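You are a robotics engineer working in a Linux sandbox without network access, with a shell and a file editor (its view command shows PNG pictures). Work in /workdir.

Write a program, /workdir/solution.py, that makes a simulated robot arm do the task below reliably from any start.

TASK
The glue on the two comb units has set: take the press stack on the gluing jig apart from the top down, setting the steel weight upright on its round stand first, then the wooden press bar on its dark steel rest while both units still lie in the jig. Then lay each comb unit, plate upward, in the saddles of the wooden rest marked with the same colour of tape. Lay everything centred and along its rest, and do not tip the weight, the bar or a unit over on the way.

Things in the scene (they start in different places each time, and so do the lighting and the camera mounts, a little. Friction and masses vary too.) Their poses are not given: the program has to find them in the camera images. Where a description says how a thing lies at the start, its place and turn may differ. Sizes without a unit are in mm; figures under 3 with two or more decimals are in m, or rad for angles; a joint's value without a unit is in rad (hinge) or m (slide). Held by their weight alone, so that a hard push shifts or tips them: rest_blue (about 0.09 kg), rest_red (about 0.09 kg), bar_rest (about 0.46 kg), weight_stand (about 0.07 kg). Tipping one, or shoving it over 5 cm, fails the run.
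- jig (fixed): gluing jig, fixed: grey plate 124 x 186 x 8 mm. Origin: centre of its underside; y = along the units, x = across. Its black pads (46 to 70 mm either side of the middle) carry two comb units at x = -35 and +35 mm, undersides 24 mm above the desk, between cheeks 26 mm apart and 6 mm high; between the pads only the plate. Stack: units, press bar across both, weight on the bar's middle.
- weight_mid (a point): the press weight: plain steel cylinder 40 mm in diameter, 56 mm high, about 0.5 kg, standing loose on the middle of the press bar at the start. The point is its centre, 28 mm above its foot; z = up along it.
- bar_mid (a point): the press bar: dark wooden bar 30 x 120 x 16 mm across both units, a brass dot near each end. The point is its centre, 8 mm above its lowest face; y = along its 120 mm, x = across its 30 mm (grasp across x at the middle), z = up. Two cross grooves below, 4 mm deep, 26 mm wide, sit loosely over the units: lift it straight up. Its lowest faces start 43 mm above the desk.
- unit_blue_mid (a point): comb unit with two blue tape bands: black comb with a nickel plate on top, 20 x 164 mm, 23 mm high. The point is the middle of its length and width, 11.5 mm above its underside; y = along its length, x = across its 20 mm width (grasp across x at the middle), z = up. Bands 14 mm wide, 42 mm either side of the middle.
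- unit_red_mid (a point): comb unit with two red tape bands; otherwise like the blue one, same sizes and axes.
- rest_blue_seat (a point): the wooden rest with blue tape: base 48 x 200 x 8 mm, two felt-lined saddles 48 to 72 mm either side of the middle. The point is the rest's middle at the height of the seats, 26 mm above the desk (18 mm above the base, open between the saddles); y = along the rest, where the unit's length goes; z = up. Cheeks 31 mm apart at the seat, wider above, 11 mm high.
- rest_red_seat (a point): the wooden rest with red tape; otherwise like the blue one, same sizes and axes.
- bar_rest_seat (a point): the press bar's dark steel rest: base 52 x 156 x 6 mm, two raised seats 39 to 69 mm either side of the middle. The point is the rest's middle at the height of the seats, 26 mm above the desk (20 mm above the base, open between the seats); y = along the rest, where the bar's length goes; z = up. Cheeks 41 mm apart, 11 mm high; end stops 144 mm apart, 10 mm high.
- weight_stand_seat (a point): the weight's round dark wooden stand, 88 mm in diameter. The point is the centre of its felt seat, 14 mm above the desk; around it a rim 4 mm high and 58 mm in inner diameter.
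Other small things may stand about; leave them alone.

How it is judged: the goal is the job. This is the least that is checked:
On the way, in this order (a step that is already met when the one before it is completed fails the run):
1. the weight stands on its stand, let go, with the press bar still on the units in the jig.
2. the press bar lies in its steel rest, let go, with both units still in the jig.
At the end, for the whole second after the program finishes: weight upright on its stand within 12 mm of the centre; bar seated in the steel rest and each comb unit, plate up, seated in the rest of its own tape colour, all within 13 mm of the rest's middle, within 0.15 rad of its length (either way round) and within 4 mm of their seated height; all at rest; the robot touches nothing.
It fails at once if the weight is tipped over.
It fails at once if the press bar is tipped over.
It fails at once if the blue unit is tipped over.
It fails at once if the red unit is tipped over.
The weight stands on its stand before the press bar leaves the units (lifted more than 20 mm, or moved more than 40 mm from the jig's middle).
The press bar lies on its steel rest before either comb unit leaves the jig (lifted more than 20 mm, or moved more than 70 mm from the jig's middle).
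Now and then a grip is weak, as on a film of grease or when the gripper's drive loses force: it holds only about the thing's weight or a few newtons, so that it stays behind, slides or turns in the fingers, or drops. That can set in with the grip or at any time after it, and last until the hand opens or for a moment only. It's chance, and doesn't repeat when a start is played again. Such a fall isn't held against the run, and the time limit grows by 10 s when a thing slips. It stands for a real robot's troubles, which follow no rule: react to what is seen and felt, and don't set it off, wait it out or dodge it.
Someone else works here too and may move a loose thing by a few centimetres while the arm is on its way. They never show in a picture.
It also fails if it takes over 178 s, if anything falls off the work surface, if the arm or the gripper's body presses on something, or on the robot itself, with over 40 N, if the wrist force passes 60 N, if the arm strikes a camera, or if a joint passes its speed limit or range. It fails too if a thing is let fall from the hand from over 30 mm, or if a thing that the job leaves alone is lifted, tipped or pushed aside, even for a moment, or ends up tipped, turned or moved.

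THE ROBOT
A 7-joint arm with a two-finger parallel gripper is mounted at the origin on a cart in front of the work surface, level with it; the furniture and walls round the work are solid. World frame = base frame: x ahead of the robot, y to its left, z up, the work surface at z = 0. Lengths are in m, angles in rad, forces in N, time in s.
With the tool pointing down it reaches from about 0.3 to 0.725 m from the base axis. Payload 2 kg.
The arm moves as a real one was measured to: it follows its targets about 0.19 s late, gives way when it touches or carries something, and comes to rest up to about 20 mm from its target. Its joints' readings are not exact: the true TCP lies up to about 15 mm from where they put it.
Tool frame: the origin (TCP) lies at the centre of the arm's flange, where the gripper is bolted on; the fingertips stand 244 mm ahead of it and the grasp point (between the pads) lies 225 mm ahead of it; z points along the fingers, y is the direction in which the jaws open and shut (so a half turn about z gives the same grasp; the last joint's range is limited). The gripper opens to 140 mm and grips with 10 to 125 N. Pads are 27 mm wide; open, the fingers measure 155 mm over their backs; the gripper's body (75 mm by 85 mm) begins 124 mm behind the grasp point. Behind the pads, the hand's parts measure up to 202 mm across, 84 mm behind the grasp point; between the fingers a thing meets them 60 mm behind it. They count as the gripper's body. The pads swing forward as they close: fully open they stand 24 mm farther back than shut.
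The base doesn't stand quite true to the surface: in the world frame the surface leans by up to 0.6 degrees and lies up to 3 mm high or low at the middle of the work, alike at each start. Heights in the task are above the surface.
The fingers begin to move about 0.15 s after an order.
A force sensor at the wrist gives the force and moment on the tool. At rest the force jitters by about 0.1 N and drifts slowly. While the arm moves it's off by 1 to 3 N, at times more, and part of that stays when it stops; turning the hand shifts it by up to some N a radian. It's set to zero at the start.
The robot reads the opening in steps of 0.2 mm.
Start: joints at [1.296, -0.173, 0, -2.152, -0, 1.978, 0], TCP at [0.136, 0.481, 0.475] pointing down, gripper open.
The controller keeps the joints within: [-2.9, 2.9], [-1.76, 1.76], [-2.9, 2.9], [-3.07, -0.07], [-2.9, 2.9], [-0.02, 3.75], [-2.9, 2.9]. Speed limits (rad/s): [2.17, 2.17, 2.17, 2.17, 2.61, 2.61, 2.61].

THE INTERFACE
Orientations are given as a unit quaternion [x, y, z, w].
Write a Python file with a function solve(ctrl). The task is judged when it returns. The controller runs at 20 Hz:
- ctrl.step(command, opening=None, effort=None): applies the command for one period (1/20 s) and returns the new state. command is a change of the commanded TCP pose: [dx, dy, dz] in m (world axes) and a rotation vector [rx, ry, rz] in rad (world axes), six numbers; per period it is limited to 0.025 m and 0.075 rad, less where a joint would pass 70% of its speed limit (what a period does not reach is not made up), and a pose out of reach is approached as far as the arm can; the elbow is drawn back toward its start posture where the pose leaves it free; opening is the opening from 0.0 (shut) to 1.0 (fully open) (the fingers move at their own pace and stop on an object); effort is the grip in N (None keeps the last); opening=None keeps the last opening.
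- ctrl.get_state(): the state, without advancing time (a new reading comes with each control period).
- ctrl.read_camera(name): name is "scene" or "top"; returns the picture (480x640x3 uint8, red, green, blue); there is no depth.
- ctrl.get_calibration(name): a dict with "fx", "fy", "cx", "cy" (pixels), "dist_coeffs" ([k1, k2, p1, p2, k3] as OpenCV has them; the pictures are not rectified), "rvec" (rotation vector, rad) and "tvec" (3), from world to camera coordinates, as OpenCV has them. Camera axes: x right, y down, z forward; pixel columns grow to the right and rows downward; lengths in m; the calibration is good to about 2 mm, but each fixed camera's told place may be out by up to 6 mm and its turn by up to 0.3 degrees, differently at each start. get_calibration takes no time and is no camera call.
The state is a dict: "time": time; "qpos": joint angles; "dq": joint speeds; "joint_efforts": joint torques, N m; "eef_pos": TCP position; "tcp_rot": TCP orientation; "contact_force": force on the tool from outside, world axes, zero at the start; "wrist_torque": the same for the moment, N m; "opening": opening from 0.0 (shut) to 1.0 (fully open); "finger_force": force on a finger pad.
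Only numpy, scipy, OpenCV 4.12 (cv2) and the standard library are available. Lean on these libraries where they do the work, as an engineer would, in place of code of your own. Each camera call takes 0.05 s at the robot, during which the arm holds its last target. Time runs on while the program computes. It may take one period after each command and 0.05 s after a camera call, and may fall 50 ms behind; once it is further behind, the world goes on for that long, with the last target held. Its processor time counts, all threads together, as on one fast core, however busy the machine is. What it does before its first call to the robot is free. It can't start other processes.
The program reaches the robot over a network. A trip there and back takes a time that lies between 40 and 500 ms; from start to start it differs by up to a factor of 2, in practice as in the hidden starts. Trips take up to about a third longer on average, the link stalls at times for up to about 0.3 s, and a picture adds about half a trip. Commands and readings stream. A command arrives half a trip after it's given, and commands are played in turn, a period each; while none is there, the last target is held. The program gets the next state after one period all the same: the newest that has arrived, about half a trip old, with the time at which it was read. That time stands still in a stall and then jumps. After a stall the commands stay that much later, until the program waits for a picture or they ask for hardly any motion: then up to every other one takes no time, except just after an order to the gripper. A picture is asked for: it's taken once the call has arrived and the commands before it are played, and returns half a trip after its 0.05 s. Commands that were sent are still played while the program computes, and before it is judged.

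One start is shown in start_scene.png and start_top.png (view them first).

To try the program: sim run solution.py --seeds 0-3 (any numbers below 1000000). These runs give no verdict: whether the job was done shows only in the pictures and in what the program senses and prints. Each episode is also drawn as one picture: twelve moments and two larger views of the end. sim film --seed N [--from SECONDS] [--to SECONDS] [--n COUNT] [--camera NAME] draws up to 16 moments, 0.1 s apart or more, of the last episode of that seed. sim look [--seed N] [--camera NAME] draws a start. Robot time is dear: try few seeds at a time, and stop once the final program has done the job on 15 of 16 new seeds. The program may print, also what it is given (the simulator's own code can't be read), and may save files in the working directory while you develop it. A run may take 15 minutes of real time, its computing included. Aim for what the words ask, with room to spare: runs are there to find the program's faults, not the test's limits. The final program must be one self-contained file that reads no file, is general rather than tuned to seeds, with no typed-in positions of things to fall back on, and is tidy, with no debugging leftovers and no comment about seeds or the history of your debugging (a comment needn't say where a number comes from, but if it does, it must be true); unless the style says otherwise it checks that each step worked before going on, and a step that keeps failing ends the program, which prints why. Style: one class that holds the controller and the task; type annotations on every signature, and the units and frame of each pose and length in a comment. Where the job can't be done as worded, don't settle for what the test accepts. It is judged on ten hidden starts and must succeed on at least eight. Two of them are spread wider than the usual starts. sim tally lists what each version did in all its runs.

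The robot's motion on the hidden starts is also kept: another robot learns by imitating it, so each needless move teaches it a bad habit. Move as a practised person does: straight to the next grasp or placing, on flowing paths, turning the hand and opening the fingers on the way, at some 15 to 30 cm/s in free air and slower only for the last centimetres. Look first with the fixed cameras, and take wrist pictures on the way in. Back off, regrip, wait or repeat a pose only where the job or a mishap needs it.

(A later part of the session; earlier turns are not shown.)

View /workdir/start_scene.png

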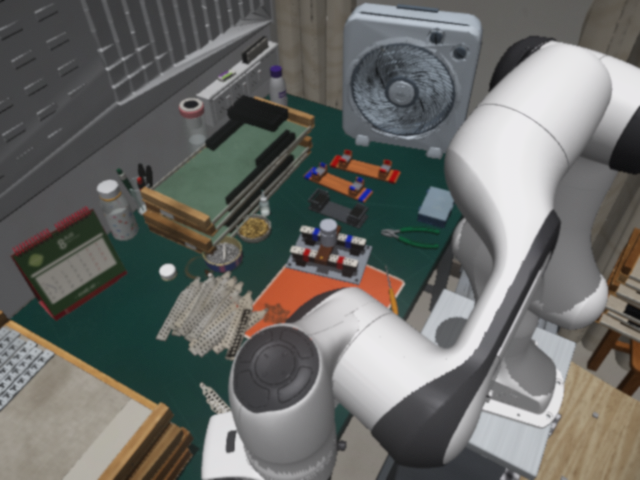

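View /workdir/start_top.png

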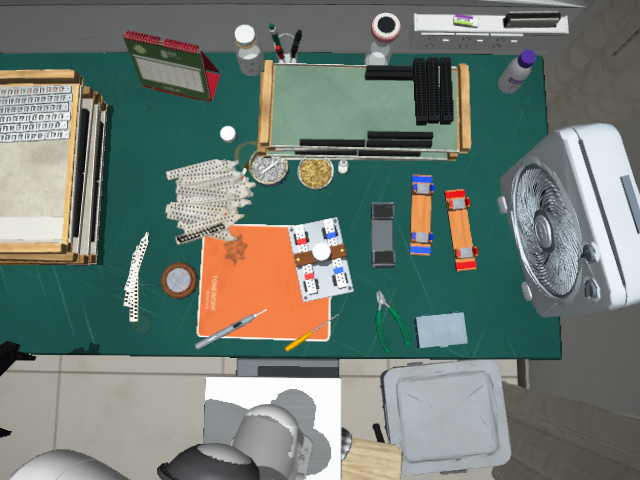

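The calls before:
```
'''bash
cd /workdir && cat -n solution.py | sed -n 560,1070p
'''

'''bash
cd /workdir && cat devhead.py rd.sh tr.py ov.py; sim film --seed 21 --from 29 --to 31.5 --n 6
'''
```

```text
   560	            return f"the {name} is not where it was"
   561	        self.adrift.discard(name)
   562	        self.slipped.discard(name)
   563	
   564	        if not self._reach_down(self._grasp_pose(name)):
   565	            self.adrift.add(name)
   566	            return f"the fingers met something on the way down to the {name}"
   567	        top = self._work_jaws(0.0)
   568	        trouble = self._review(top) or self._review(scene)
   569	        if not trouble and not width - PAD_GIVE < self._gap() < width + 0.003:
   570	            self.adrift.add(name)
   571	            trouble = f"the jaws closed to {1000 * self._gap():.0f} mm on the {name}"
   572	        if trouble:
   573	            self._work_jaws(width + 0.030)
   574	            return trouble
   575	
   576	        if self._in_sight(top, REST_OF[name]) > 0.9:  # head for where the rest is now
   577	            pose, fit = self._locate(top, REST_OF[name], reach=25)
   578	            if fit > SURE_FIT:
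   579	                self.things[REST_OF[name]] = pose
   580	
   581	        # The jaws centre the thing and square it up; along the pads it stays where it was.
   582	        offset = apply(np.linalg.inv(self._hand()), self.things.pop(name)[:3, 3])
   583	        self.held, self.in_hand = name, rigid((0, offset[1], offset[2]))
   584	        return None
   585	
   586	    def _place(self, name: str) -> str | None:
   587	        """Carry the held thing to its rest and set it down; returns what went wrong, if anything."""
   588	        rest, grasp = REST_OF[name], self._hand()
   589	        rise = SIZES[name][2] - GRIP_HEIGHT[name] + FINGERTIP + 0.006  # m, enough to clear it should it stay behind
   590	        hunted = False
   591	        for attempt in range(TRIES):
   592	            if not self._travel(self._seat_pose(name), rise=0.0 if attempt else rise, wary=not attempt):
   593	                return self._give_up_grip(grasp)
   594	            view = self._look("scene")
   595	            if not self._holding():
   596	                return self._give_up_grip(grasp)
   597	            if name not in ROUND:  # the weight is mostly hidden, and hangs upright by itself
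   598	                self._check_hold(view, tolerance=0.004 if attempt else 0.010)
   599	            if not self._update(view, rest) and not hunted:
   600	                self._hunt(rest)
   601	                hunted = True
   602	                continue
   603	            excess = self._set_down(self._seat_pose(name))
   604	            if not self._holding():
   605	                return self._give_up_grip(grasp)
   606	            if excess < (0.035 if name in ROUND else 0.006):  # the weight may have slid down between the pads
   607	                self._let_go(SEAT[rest])
   608	                self.placed.append(name)
   609	                return None
   610	            self._tell(f"the {name} stopped {1000 * excess:.0f} mm above its seat")
   611	            self.nudged.add(rest)
   612	        self._travel(grasp)
   613	        self._set_down(grasp)
   614	        self._let_go((grasp @ self.in_hand)[2, 3])
   615	        raise RuntimeError(f"the {name} will not seat in the {rest}")
   616	
   617	    def _let_go(self, height: float) -> None:
   618	        """Stop pressing on the held thing, which lies at the given height (m), and open the jaws."""
   619	        name, pose = self.held, self._hand() @ self.in_hand
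   620	        self.things[name], self.held = rigid((*pose[:2, 3], height), (0, 0, yaw_of(pose))), None
   621	        self.aim[2, 3] = self._reported_hand()[2, 3]
   622	        self._work_jaws(2 * SIZES[name][0] + 0.030)
   623	
   624	    def _give_up_grip(self, grasp: Pose) -> str:
   625	        """Deal with a grip, taken at `grasp` (m, desk frame), that is weak or lost; returns what happened."""
   626	        name, origin = self.held, grasp @ self.in_hand
   627	        self.slipped.add(name)
   628	        if self._holding():
   629	            self._reach_down(grasp, wait=self._trip() + ARM_LAG)
   630	        if self._holding():
   631	            self._let_go(origin[2, 3])
   632	            return f"the grip on the {name} is weak"
   633	        hand, self.held = self._hand(), None
   634	        self.things[name] = rigid(origin[:3, 3], (0, 0, yaw_of(origin)))
   635	        if np.linalg.norm(hand[:2, 3] - grasp[:2, 3]) > 0.04:
   636	            self.things[name] = rigid((*hand[:2, 3], 0.02), (0, 0, yaw_of(hand)))
   637	            self.adrift.add(name)
   638	        return f"the {name} slipped out of the fingers"
   639	
   640	    def _finish(self) -> str | None:
   641	        """Lift the hand clear and check the result; returns what is wrong, if anything."""
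   642	        self._travel(rigid((0, 0, 0.09)) @ self._goal())
   643	        return self._review(self._look("scene"))
   644	
   645	    def _grasp_pose(self, name: str) -> Pose:
   646	        """The hand's pose (m, desk frame) for gripping a thing across its middle."""
   647	        pose = self.things[name]
   648	        height = max(pose[2, 3] + GRIP_HEIGHT[name], FINGERTIP + 0.005)
   649	        yaw = yaw_of(self.things["bar" if name == "weight" else name])
   650	        return self._handiest(rigid((*pose[:2, 3], height), (0, 0, yaw)), rigid())
   651	
   652	    def _seat_pose(self, name: str) -> Pose:
   653	        """The hand's pose (m, desk frame) that seats the held thing."""
   654	        rest = self.things[REST_OF[name]]
   655	        yaw = yaw_of(self._goal() if name in ROUND else rest)
   656	        return self._handiest(rigid((*rest[:2, 3], SEAT[REST_OF[name]]), (0, 0, yaw)), np.linalg.inv(self.in_hand))
   657	
   658	    def _handiest(self, pose: Pose, offset: Pose) -> Pose:
   659	        """The hand pose `pose @ offset`, or the same with `pose` half turned if that suits the wrist better."""
   660	        def cost(hand: Pose) -> float:
   661	            turn = between(self._goal(), hand)[5]
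   662	            swing = np.arctan2(hand[1, 3], hand[0, 3]) - np.arctan2(*self._hand()[1::-1, 3])
   663	            wrist = self.state["qpos"][6] + swing - between(self._hand(), self._goal())[5] - turn
   664	            return abs(turn) + 0.5 * abs(wrist) + 10 * (abs(wrist) > 2.5)
   665	        return min((option @ offset for option in turned(pose, np.array([0, np.pi]))), key=cost)
   666	
   667	    # ---- seeing
   668	
   669	    def _told_camera(self, name: str) -> Camera:
   670	        """A camera as the robot describes it (m, base frame)."""
   671	        told = self.ctrl.get_calibration(name)
   672	        return {"K": np.array([[told["fx"], 0, told["cx"]], [0, told["fy"], told["cy"]], [0, 0, 1.0]]),
   673	                "dist": np.array(told["dist_coeffs"], float), "blur": BLUR[name],
   674	                "pose": np.linalg.inv(rigid(told["tvec"], told["rvec"]))}
   675	
   676	    def _camera(self, name: str, errors: Array | None = None) -> Camera:
   677	        """A camera (m, desk frame) under the given errors, by default the estimated ones."""
   678	        errors = self.errors if errors is None else errors
   679	        told = self.told[name]
   680	        return {**told, "pose": base_pose(errors) @ told["pose"] @ rigid(*np.split(errors[CAMERAS[name]], 2))}
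   681	
   682	    def _look(self, name: str) -> View:
   683	        """Take a picture and mark where the arm hides the desk."""
   684	        before = self.ctrl.get_state()
   685	        picture = np.ascontiguousarray(self.ctrl.read_camera(name))
   686	        self.state = self.ctrl.get_state()
   687	        self.picture_times.append(self.state["time"] - before["time"])
   688	        self.history.extend([self.history[-1]] * round(self.picture_times[-1] / PERIOD))
   689	        joints = self.state["qpos"]
   690	        if self.picture_times[-1] > 2 * PERIOD:  # the picture is about half a trip older than the state
   691	            motion = CubicHermiteSpline(*([state[key] for state in (before, self.state)] for key in ("time", "qpos", "dq")))
   692	            joints = motion(max(before["time"], self.state["time"] - self._trip() / 2 - PERIOD / 2))
   693	        camera, frames = self._camera(name), true_frames(self.errors, joints)
   694	
   695	        clear = np.ones(picture.shape[:2], np.uint8)
   696	        centres = np.array([apply(frames[link], centre) for link, centre, _ in ARM_BALLS])
   697	        depths = (centres - camera["pose"][:3, 3]) @ camera["pose"][:3, 2]
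   698	        radii = camera["K"][0, 0] * np.array([radius for *_, radius in ARM_BALLS]) / np.maximum(depths, 0.1)
   699	        rims = np.int32(project(camera, centres)[:, None] + radii[:, None, None] * disc(1000, (0, 0), "")[0][0, :, :2])
   700	        for pair in zip(rims, rims[1:]):
   701	            cv2.fillConvexPoly(clear, cv2.convexHull(np.concatenate(pair)), 0)
   702	        fingers, hand = finger_shape(self._gap()), frames[6] @ FLANGE @ HAND
   703	        cover(clear, camera, (fingers, hand), 0, 2)
   704	        view = {"name": name, "picture": picture, "joints": joints, "clear": clear, "clear of hand": clear.copy()}
   705	        if self.held:
   706	            cover(clear, camera, (SHAPES[self.held], hand @ self.in_hand), 0, 3)
   707	        return view
   708	
   709	    def _bodies(self, without: str | None = None) -> list[Body]:
   710	        """Every thing that is not in the hand, but for the named one."""
   711	        return [(SHAPES[name], pose) for name, pose in self.things.items() if name != without]
   712	
   713	    def _in_sight(self, view: View, name: str) -> float:
   714	        """The share of a thing that the arm leaves in view."""
   715	        outline = np.zeros_like(view["clear"])
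   716	        cover(outline, self._camera(view["name"]), (SHAPES[name], self.things[name]), 1, 1)
   717	        return float((outline & view["clear"]).sum() / max(outline.sum(), 1))
   718	
   719	    def _locate(self, view: View, name: str, reach: int = 0, twist: float = 0.4) -> tuple[Pose, float]:
   720	        """A thing's pose and fit; if in doubt it is looked for up to `reach` px and `twist` rad away."""
   721	        camera, shape, known = self._camera(view["name"]), SHAPES[name], self.things[name]
   722	        freedoms, others = SLIDING if name in ROUND else SLIDING_AND_TURNING, self._bodies(name)
   723	        pose, fit = align(camera, view, shape, known, freedoms, others)
   724	        if reach and (fit < 0.75 or apart(pose, known) > 0.004):
   725	            angles = np.zeros(1) if name in ROUND else np.arange(-twist, twist + 0.01, 0.133)
   726	            start, _ = search(camera, view, shape, turned(known, angles), reach)
   727	            other, other_fit = align(camera, view, shape, start, freedoms, others)
   728	            if other_fit > fit + 0.03:
   729	                return other, other_fit
   730	        return pose, fit
   731	
   732	    def _discover(self, view: View, name: str, shape: list[Prism], around: Pose, reach: int, sweep: float) -> Pose:
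   733	        """Find a shape at any turn up to `sweep` rad within `reach` px of a pose, passing over look-alikes."""
   734	        camera, open_ground, fits = self._camera(view["name"]), view["clear"].copy(), []
   735	        best_score = 0.0
   736	        if name in SEAT:  # a rest cannot stand where something else does
   737	            for other in self.things.keys() - {name, *REST_OF}:
   738	                cover(open_ground, camera, (SHAPES[other], self.things[other]), 0, 1)
   739	        poses = turned(around, np.zeros(1) if name in ROUND else np.arange(0, sweep, np.radians(10)))
   740	        freedoms = SLIDING if name in ROUND else SLIDING_AND_TURNING
   741	        for _ in range(6):
   742	            start, score = search(camera, {**view, "clear": open_ground}, shape, poses, reach)
   743	            best_score = max(best_score, score)
   744	            if score < 0.5 * best_score:  # the colours are wrong, which `align` would overlook
   745	                break
   746	            fits.append(align(camera, view, shape, start, freedoms, self._bodies(name)))
   747	            if fits[-1][1] > SURE_FIT:
   748	                break
   749	            cover(open_ground, camera, (shape, start), 0, 1)
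   750	        pose, fit = max(fits, key=lambda entry: entry[1])
   751	        if fit < GOOD_FIT:
   752	            raise RuntimeError(f"the {name} is not to be seen the right way up")
   753	        return pose
   754	
   755	    def _survey(self) -> None:
   756	        """Find everything in the top picture, and tie the scene camera to it."""
   757	        top, scene = self._look("top"), self._look("scene")
   758	        camera, reachable = self._camera("top"), np.zeros_like(top["clear"])
   759	        cover(reachable, camera, ([disc(850, (0, 1), "black")], rigid()), 1, 1)
   760	        cover(reachable, camera, ([disc(250, (0, 1), "black")], rigid()), 0, 1)
   761	        top["clear"] &= reachable
   762	        middle = rigid(back_project(camera, camera["K"][:2, 2], 0.0)[0])
   763	        jig = self._discover(top, "stack", STACK_SHAPE, middle, 220, 2 * np.pi)
   764	        self.things = {name: jig @ pose for name, pose in STACK.items()}
   765	        for name in (*REST_OF, "jig"):
   766	            self.things[name], _ = self._locate(top, name, reach=0 if name == "jig" else 6, twist=0.0)
   767	        for name in SEAT:
   768	            self.things[name] = self._discover(top, name, SHAPES[name], middle, 220, np.pi)
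   769	        for name in ("red rest", "blue rest", "weight", "red unit", "blue unit"):
   770	            if self._in_sight(scene, name) > 0.7:
   771	                self._match(name, *self._locate(scene, name, reach=0 if self.matched else 12, twist=0.0))
   772	
   773	    def _update(self, view: View, name: str) -> bool:
   774	        """Check in the scene picture that a thing is where it was, or follow it; False if it is not found."""
   775	        pose, fit = self._locate(view, name, reach=30)
   776	        shift = apart(pose, self.things[name])
   777	        if fit < (GOOD_FIT if shift < 0.006 else SURE_FIT) or (name in self.slipped - self.adrift and shift > 0.008):
   778	            return False
   779	        if name in self.adrift:  # its height is where the two cameras' lines of sight meet
   780	            top, scene = self._camera("top"), self._camera("scene")
   781	
   782	            def at(height: float) -> Pose:
   783	                return reseen(name, self.things[name], top, top, height)
   784	
   785	            def miss(height: float) -> float:
   786	                return float(np.linalg.norm(between(at(height), reseen(name, pose, scene, scene, height))[:2]))
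   787	            self.things[name] = at(minimize_scalar(miss, bounds=(0, 0.07), options={"xatol": 2e-4}).x)
   788	        elif shift > 0.006 or name in self.nudged or name in self.slipped:
   789	            self.things[name] = pose
   790	            self.matched.add(name)
< truncated lines 232-279 >
...things[rest] = rest_pose
   839	        across, along, _ = apply(np.linalg.inv(self.things[rest]), pose[:3, 3])
   840	        skew = abs(np.sin(yaw_of(pose) - yaw_of(self.things[rest])))
   841	        square = name in ROUND or (abs(across) < 0.007 and skew < 0.11)
   842	        return fit > GOOD_FIT and square and np.hypot(across, along) < 0.010
   843	
   844	    def _review(self, view: View) -> str | None:
   845	        """Check what was put down and is now in sight; returns what is not seated, which is then due again."""
   846	        for name in self.placed:
   847	            if name not in self.checked and min(self._in_sight(view, part) for part in (name, REST_OF[name])) > 0.6:
   848	                if not self._seated(view, name):
   849	                    self.placed.remove(name)
   850	                    self.adrift.add(name)
   851	                    return f"the {name} does not look seated on the {REST_OF[name]}"
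   852	                self.checked.add(name)
   853	        return None
   854	
   855	    # ---- calibrating
   856	
   857	    def _learn(self, residual: Callable[[Array], Array], sigma: float) -> None:
   858	        """Kalman update with a measurement, given as its misfit (px) under given errors; outliers are dropped."""
   859	        misfit, slope = residual(self.errors), approx_fprime(self.errors, residual, 1e-5)
   860	        spread = slope @ self.covariance @ slope.T + sigma ** 2 * np.eye(len(misfit))
   861	        if misfit @ np.linalg.solve(spread, misfit) > 25:
   862	            return
   863	        gain, before = np.linalg.solve(spread, slope @ self.covariance).T, self._camera("top")
   864	        self.errors = self.errors - gain @ misfit
   865	        self.covariance = self.covariance - gain @ slope @ self.covariance
   866	        after = self._camera("top")
   867	        self.things = {name: reseen(name, pose, before, after, pose[2, 3]) for name, pose in self.things.items()}
   868	
   869	    def _match(self, name: str, pose: Pose, fit: float) -> None:
   870	        """Learn, once for each thing, from the pose in which the scene camera sees it."""
   871	        if fit < SURE_FIT or name in self.matched:
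   872	            return
   873	        self.matched.add(name)
   874	        top, known = self._camera("top"), self.things[name]
   875	        seen = project(self._camera("scene"), marks_of(name, pose))
   876	
   877	        def residual(errors: Array) -> Array:
   878	            marks = marks_of(name, reseen(name, known, top, self._camera("top", errors), known[2, 3]))
   879	            misses = project(self._camera("scene", errors), marks) - seen
   880	            return misses.mean(0) if name in ROUND else misses.ravel()
   881	        self._learn(residual, 0.35)
   882	
   883	    def _calibrate_hand(self, view: View) -> None:
   884	        """Learn from where the wrist cap and, in the scene picture, the open fingers are seen."""
   885	        name, joints = view["name"], view["joints"]
   886	        everywhere = {**view, "clear": np.ones_like(view["clear"])}
   887	        parts = [(true_cap, CAP_SHAPE, everywhere, [], 0.5)]
   888	        if name == "scene":
   889	            parts.append((true_hand, finger_shape(self._gap()), everywhere, self._bodies(), 0.6))
   890	        for pose_of, shape, part_view, others, sigma in parts:
   891	            camera, pose = self._camera(name), pose_of(self.errors, joints)
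   892	            if pose_of is true_hand:  # only the ends of the fingers are modelled closely
   893	                part_view = {**view, "clear": np.zeros_like(view["clear"])}
   894	                cover(part_view["clear"], camera, (shape[0:2] + shape[3:5], pose), 1, 6)
   895	            sideways = np.c_[camera["pose"][:3, :2].T @ pose[:3, :3] / 1000, np.zeros((2, 3))]
   896	            fitted, fit = align(camera, part_view, shape, pose, sideways, others)
   897	            if apart(fitted, pose) > 0.004:
   898	                fitted, fit = align(camera, part_view, shape, fitted, sideways, others)
   899	            if fit > GOOD_FIT:
   900	                seen = project(camera, fitted[:3, 3])[0]
   901	                self._learn(lambda errors: project(self._camera(name, errors),
   902	                                                   pose_of(errors, joints)[:3, 3])[0] - seen, sigma)
   903	
   904	    # ---- moving
   905	
   906	    def _hand(self) -> Pose:
   907	        """Where the hand is (m, desk frame)."""
   908	        return true_hand(self.errors, self.state["qpos"])
   909	
   910	    def _reported_hand(self) -> Pose:
   911	        """Where the joint readings put the hand (m, base frame)."""
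   912	        return link_frames(self.state["qpos"])[6] @ FLANGE @ HAND
   913	
   914	    def _goal(self) -> Pose:
   915	        """Where the hand is being sent (m, desk frame)."""
   916	        return self._hand() @ np.linalg.inv(self._reported_hand()) @ self.aim
   917	
   918	    def _trip(self) -> float:
   919	        """The time (s) there and back over the network; a picture takes one and a half trips and a period."""
   920	        return (float(np.median(self.picture_times)) - PERIOD) / 1.5
   921	
   922	    def _gap(self) -> float:
   923	        """The distance between the pads (m)."""
   924	        return STROKE * self.state["opening"]
   925	
   926	    def _holding(self) -> bool:
   927	        """Whether the held thing still keeps the jaws apart."""
   928	        return self._gap() > 2 * SIZES[self.held][0] - PAD_GIVE
   929	
   930	    def _step(self, goal: Pose, gap: float | None = None, trim: bool = True) -> None:
   931	        """Steer the hand toward a pose (m, desk frame) for one period, and the jaws toward a gap (m)."""
   932	        joints, reported = self.state["qpos"], self._reported_hand()
   933	        self.aim = reported @ np.linalg.inv(self._hand()) @ goal
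   934	        if trim:  # along axes that have come to rest, take out what error the pending trim will not
   935	            lag = int(np.clip(round((self._trip() + ARM_LAG) / PERIOD) + 1, 5, 20))
   936	            aimed, trimmed = self.history[-lag]
   937	            moved = between(self.history[-lag - 4][0], self.history[-lag + 2][0])
   938	            moving = np.abs(moved) / np.repeat([0.0015, 0.01], 3) + np.linalg.norm(moved[:2]) / 0.01
   939	            error = between(reported, aimed) - (self.trim - trimmed)
   940	            limit = np.repeat([0.02, 0.06], 3)
   941	            self.trim = np.clip(self.trim + np.repeat([0.2, 0.1], 3) * error / (1 + moving ** 4), -limit, limit)
   942	        self.history.append((self.aim, self.trim))
   943	
   944	        # The arm is springy, so lead it by as much as friction and the load will hold it back.
   945	        steered = moved_by(self.aim, self.trim) @ np.linalg.inv(HAND)
   946	        flange, jacobian = flange_at(joints)
   947	        _, jacobian = flange_at(joints + np.linalg.pinv(jacobian) @ between(flange, steered))
   948	        elbow = np.linalg.svd(jacobian)[2][-1]
   949	        motion = (np.linalg.pinv(jacobian) @ between(self.steered, steered)
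   950	                  - 0.7 * PERIOD * joints[2] * elbow[2] * elbow)  # the controller draws joint 3 back to zero
   951	        self.heading = np.clip(self.heading + motion / 0.004, 0.05, 0.95)
   952	        torque = FRICTION[0] + self.heading * (FRICTION[1] - FRICTION[0]) + LOAD.get(self.held, 0.0) * jacobian[2]
   953	        give = jacobian @ np.linalg.solve(JOINT_SPRINGS + jacobian.T @ FLANGE_SPRINGS @ jacobian, torque)
   954	        self.steered, self.give = steered, self.give + 0.5 * (give - self.give)
   955	
   956	        command = between(self.sent, moved_by(steered, self.give))
   957	        command /= max(1.0, np.linalg.norm(command[:3]) / 0.022, np.linalg.norm(command[3:]) / 0.07)
   958	        self.sent = moved_by(self.sent, command)
   959	        self.state = self.ctrl.step(command, None if gap is None else gap / STROKE, GRIP_FORCE)
   960	        self.forces.append(self.state["contact_force"][2])
   961	
   962	    def _tallest(self, points: Array, radius: float, without: str | None = None) -> Array:
   963	        """Height (m) of the tallest thing within `radius` (m) of each point (m, desk frame), seen from above."""
   964	        heights = np.zeros(len(points))
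   965	        for name, pose in self.things.items():
   966	            if name != without:
   967	                low, high = BOUNDS[name][:, 0], BOUNDS[name][:, 1]
   968	                spots = apply(np.linalg.inv(pose), points)[:, None, :2]
   969	                near = np.linalg.norm(spots - np.clip(spots, low[:, :2], high[:, :2]), axis=2) < radius
   970	                heights = np.maximum(heights, (near * (pose[2, 3] + high[:, 2])).max(1))
   971	        return heights
   972	
   973	    def _travel(self, goal: Pose, gap: float | None = None, rise: float = 0.0, wary: bool = False) -> bool:
   974	        """Move in one arc to just above a hand pose (m, desk frame); False if the held thing is lost.
   975	
   976	        The hand first rises by at least `rise` (m), and the jaws go to `gap` (m) once it is up. If `wary`,
   977	        a weak grip also ends the move, as long as the hand is still over the place it started from.
   978	        """
   979	        start = self._goal()
   980	        change = between(start, goal)
   981	        hang, radius = FINGERTIP, 0.06  # m: how far the hand and its load reach down and sideways
   982	        if self.held:
   983	            hang = max(hang, -corners_of((SHAPES[self.held], self.in_hand))[:, 2].min())
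   984	            radius = max(0.04, SIZES[self.held][1] + 0.01)
   985	        across = travel_time(np.linalg.norm(change[:2]), np.linalg.norm(change[3:]))
   986	        across *= 1.25 if self.held == "weight" else 1.0  # it would topple if it slipped out at full speed
   987	        moments = np.linspace(0, across, 30)
   988	        route = start[:3, 3] + ease(moments, 0, across)[:, None] * change[:3]
   989	        floor = np.maximum(self._tallest(route, radius), CLUTTER) + CLEARANCE + hang
   990	        peak = max(floor.max(), start[2, 3] + rise, goal[2, 3])
   991	        end = max(floor[-1], goal[2, 3])
   992	
   993	        # Rise, set off when nearly up, and sink step by step as the things in the way are passed.
   994	        up = travel_time(peak - start[2, 3])
   995	        set_off = 0.65 * up
   996	        levels = np.r_[peak, np.maximum(np.maximum.accumulate(floor[::-1])[::-1], end)]
   997	        sinks = []  # depth (m), start (s) and duration (s)
   998	        for moment, depth in zip(set_off + moments, -np.diff(levels)):
   999	            if depth > 0:
  1000	                moment = max(up, moment)  # a load is brought low at once, so that it cannot fall far
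  1001	                sinks.append((depth, moment, max(travel_time(depth), 0 if self.held else set_off + across - moment)))
  1002	        duration = max([up, set_off + across] + [moment + length for _, moment, length in sinks])
  1003	        times = PERIOD * np.arange(1, np.ceil(duration / PERIOD) + 1)
  1004	        heights = (peak - start[2, 3]) * ease(times, 0, up) - sum(depth * ease(times, *span) for depth, *span in sinks)
  1005	        for time, share, height in zip(times, ease(times, set_off, across), heights):
  1006	            self._step(moved_by(start, np.r_[share * change[:2], height, share * change[3:]]), gap if time > up else None)
  1007	            weak = wary and share * np.linalg.norm(change[:2]) < 0.015 and self.state["finger_force"] < 0.25 * GRIP_FORCE
  1008	            if self.held and (weak or not self._holding()):
  1009	                return False
  1010	        return True
  1011	
  1012	    def _descent(self, goal: Pose) -> list[Pose]:
  1013	        """Hand poses (m, desk frame), a period apart, that line up over a pose and go gently down to it."""
  1014	        start = self._goal()
  1015	        change = between(start, goal)
  1016	        across = max(travel_time(np.linalg.norm(change[:2]), np.linalg.norm(change[3:])), 0.2)
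  1017	        down = 2.0 * travel_time(abs(change[2]))
  1018	        sink_at = max(0.0, across - 0.3 * down)
  1019	        times = PERIOD * np.arange(1, np.ceil((sink_at + down) / PERIOD) + 1)
  1020	        return [moved_by(start, change * np.r_[share, share, sunk, share, share, share])
  1021	                for share, sunk in zip(ease(times, 0, across), ease(times, sink_at, down))]
  1022	
  1023	    def _push(self, baseline: float) -> float:
  1024	        """The upward force (N) on the hand, beyond `baseline`, that the last two readings agree on."""
  1025	        return min(self.forces[-1], self.forces[-2]) - baseline
  1026	
  1027	    def _reach_down(self, goal: Pose, wait: float = 0.1) -> bool:
  1028	        """Lower the hand to a pose (m, desk frame) and give it `wait` s to arrive; False if stopped short."""
  1029	        baseline = self.state["contact_force"][2]
  1030	        for pose in self._descent(goal) + [goal] * round(wait / PERIOD):
  1031	            self._step(pose)
  1032	            if self._push(baseline) > 6.0 + LOAD.get(self.held, 0.0) or (self.held and not self._holding()):
  1033	                return False
  1034	        return True
  1035	
  1036	    def _set_down(self, goal: Pose) -> float:
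  1037	        """Lower the held thing until it is borne; returns how far (m) the hand then is above the goal."""
  1038	        baseline = self.state["contact_force"][2]
  1039	        poses = self._descent(rigid((0, 0, -0.002)) @ goal)
  1040	        poses += [rigid((0, 0, -0.002 - depth)) @ goal for depth in np.arange(0.0008, 0.014, 0.0008)]
  1041	        for pose in poses:
  1042	            self._step(pose, trim=self._hand()[2, 3] > goal[2, 3] + 0.008)
  1043	            excess = self._hand()[2, 3] - goal[2, 3]
  1044	            if not self._holding() or self._push(baseline) > (1.8 if excess < 0.005 else 5.0) + 0.3 * LOAD[self.held]:
  1045	                break
  1046	        return excess
  1047	
  1048	    def _work_jaws(self, gap: float) -> View:
  1049	        """Send the jaws to a gap (m); returns the top picture taken while they move."""
  1050	        for _ in range(3):
  1051	            self._step(self._goal(), gap, trim=False)
  1052	        view = self._look("top")
  1053	        for _ in range(8):
  1054	            if self._gap() > gap - 0.004 if gap else self.state["finger_force"] > 0.5 * GRIP_FORCE:
  1055	                break
  1056	            self._step(self._goal(), trim=False)
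  1057	        self._calibrate_hand(view)
  1058	        return view
  1059	
  1060	
  1061	def solve(ctrl: Any) -> None:
  1062	    """Do the job, or say why it cannot be done."""
  1063	    try:
  1064	        PressStackTask(ctrl).run()
  1065	        print("Done: the weight, the bar and both units are on their rests.")
  1066	    except RuntimeError as reason:
  1067	        print(f"Stopped: {reason}")
```

```text

# ---- development wrapper
import pickle as _pk, time as _tm, traceback as _tb
_solve=solve
def solve(ctrl):
    L=dict(steps=[],views=[],ev=[],learn=[]);T=PressStackTask;me=[]
    def wrap(n,post):
        f=getattr(T,n)
        def g(self,*a,**k):
            if not me: me.append(self)
            pre=dict(self.things),self.in_hand.copy()
            r=f(self,*a,**k);post(self,a,k,r,pre);return r
        setattr(T,n,g)
    def ev(s,m): L['ev'].append('%5.1f %s'%(s.state['time'],m))
    mm=lambda v:np.round(np.asarray(v)*1e3,1)
    wrap('_step',lambda s,a,k,r,p:L['steps'].append((s.state,a[0],s._hand(),s.trim,s.give)))
    def lk(s,a,k,r,p):
        L['views'].append(dict(r,state=s.state,things=dict(s.things),held=s.held,in_hand=s.in_hand,errors=s.errors,placed=list(s.placed)));ev(s,'look %s #%d err %s'%(a[0],len(L['views'])-1,mm(between(s._goal(),s._hand()))))
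    wrap('_look',lk)
    wrap('_locate',lambda s,a,k,r,p:ev(s,'   locate %s %s fit %.2f d %s'%(a[0]['name'],a[1],r[1],mm(between(p[0][a[1]],r[0])[[0,1,5]]))))
    wrap('_set_down',lambda s,a,k,r,p:ev(s,'set_down %s err %s'%(s.held,mm(between(a[0],s._hand())))))
    wrap('_reach_down',lambda s,a,k,r,p:ev(s,'reach_down %s err %s'%(r,mm(between(a[0],s._hand())))))
    wrap('_work_jaws',lambda s,a,k,r,p:ev(s,'jaws %.1f ff %.1f F %s'%(s._gap()*1e3,s.state['finger_force'],s.state['contact_force'].round(1))))
    f0=T._learn
    def learn(s,res,sig):
        r=res(s.errors);f0(s,res,sig);ev(s,'   learn %s -> %s'%(r.round(1),res(s.errors).round(1)))
    T._learn=learn
    a0=align
    def al(cam,view,shape,start,fr,others):
        r=a0(cam,view,shape,start,fr,others)
        if fr is SLIPPING and me: ev(me[0],'   hold fit %.2f %s'%(r[1],mm(between(me[0]._hand()@me[0].in_hand,r[0]))))
        return r
    globals()['align']=al
    if 'HOOK' in globals(): ctrl=HOOK(ctrl,T,me)
    try: _solve(ctrl)
    except Exception: print(_tb.format_exc())
    s=me[0];L.update(told=s.told,errors=s.errors,things=s.things)
    tag='%05d'%(abs(ctrl.get_calibration('top')['tvec'][0])*1e6%100000)
    L['final']={n:ctrl.read_camera(n) for n in('scene',)}
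    _pk.dump(L,open('logs/%s.pkl'%tag,'wb'));open('logs/%s.txt'%tag,'w').write('\n'.join(L['ev'])+'\n');print('log',tag)
#!/bin/bash
cd /workdir; cat solution.py devhead.py $2 > dev.py; sim run dev.py --seeds $1
import pickle,sys,numpy as np
import solution as S
from plot import plot
L=pickle.load(open('logs/%s.pkl'%sys.argv[1],'rb'));st=L['steps']
if len(sys.argv)>2: st=[s for s in st if float(sys.argv[2])<=s[0]['time']<=float(sys.argv[3])]
t=np.array([s[0]['time'] for s in st]);G=np.array([s[1][:3,3] for s in st]);H=np.array([s[2][:3,3] for s in st]);g=lambda k:np.array([s[0][k] for s in st])
v=[np.linalg.norm((S.flange_at(s[0]['qpos'])[1]@s[0]['dq'])[:3]) for s in st]
plot(t,[('x',np.c_[G[:,0],H[:,0]]),('y',np.c_[G[:,1],H[:,1]]),('z',np.c_[G[:,2],H[:,2]]),('v',v),('trim',[s[3][:3]*1e3 for s in st]),('F',g('contact_force')),('gap,ff',np.c_[g('opening')*140,g('finger_force')])])
import pickle,sys,numpy as np,cv2
import solution as S
def task(L,v):
    t=S.PressStackTask.__new__(S.PressStackTask);t.told=L['told'];t.errors=v['errors'];t.things=dict(v['things']);t.held=v['held'];t.in_hand=v['in_hand'];t.state=v['state'];t.placed=list(v['placed']);t.adrift=set();t.matched=set();return t
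def tile(L,v,w=110,k=4):
    t=task(L,v);cam=t._camera(v['name']);u=S.project(cam,S.true_hand(t.errors,v["joints"])[:3,3])[0].astype(int)-w//2
    im=(255*(S.crop(v['picture'],(*u,w,w))/255)**.65).astype(np.uint8)[...,::-1];im=cv2.resize(im,None,fx=k,fy=k,interpolation=cv2.INTER_CUBIC);o=im.copy()
    m=cv2.resize(S.crop(v['clear'],(*u,w,w)),None,fx=k,fy=k,interpolation=0).astype(np.uint8)
    cv2.drawContours(o,cv2.findContours(m,cv2.RETR_LIST,cv2.CHAIN_APPROX_NONE)[0],-1,(255,0,255))
    for b in t._bodies()+([(S.SHAPES[t.held],S.true_hand(t.errors,v["joints"])@t.in_hand)] if t.held else [])+[(S.finger_shape(t._gap())[::3],S.true_hand(t.errors,v["joints"]))]:
        for p in b[0]:
            cv2.polylines(o,[cv2.convexHull(np.int32((S.project(cam,S.corners_of(([p],b[1])))-u+.5)*k))],True,(0,255,255),1)
    return np.vstack([im,o])
if __name__=='__main__':
    L=pickle.load(open('logs/%s.pkl'%sys.argv[1],'rb'))
    cv2.imwrite('z.png',np.hstack([tile(L,L['views'][int(i)]) for i in sys.argv[2:]]))
picture: /workdir/pics/part_1_21.png
```

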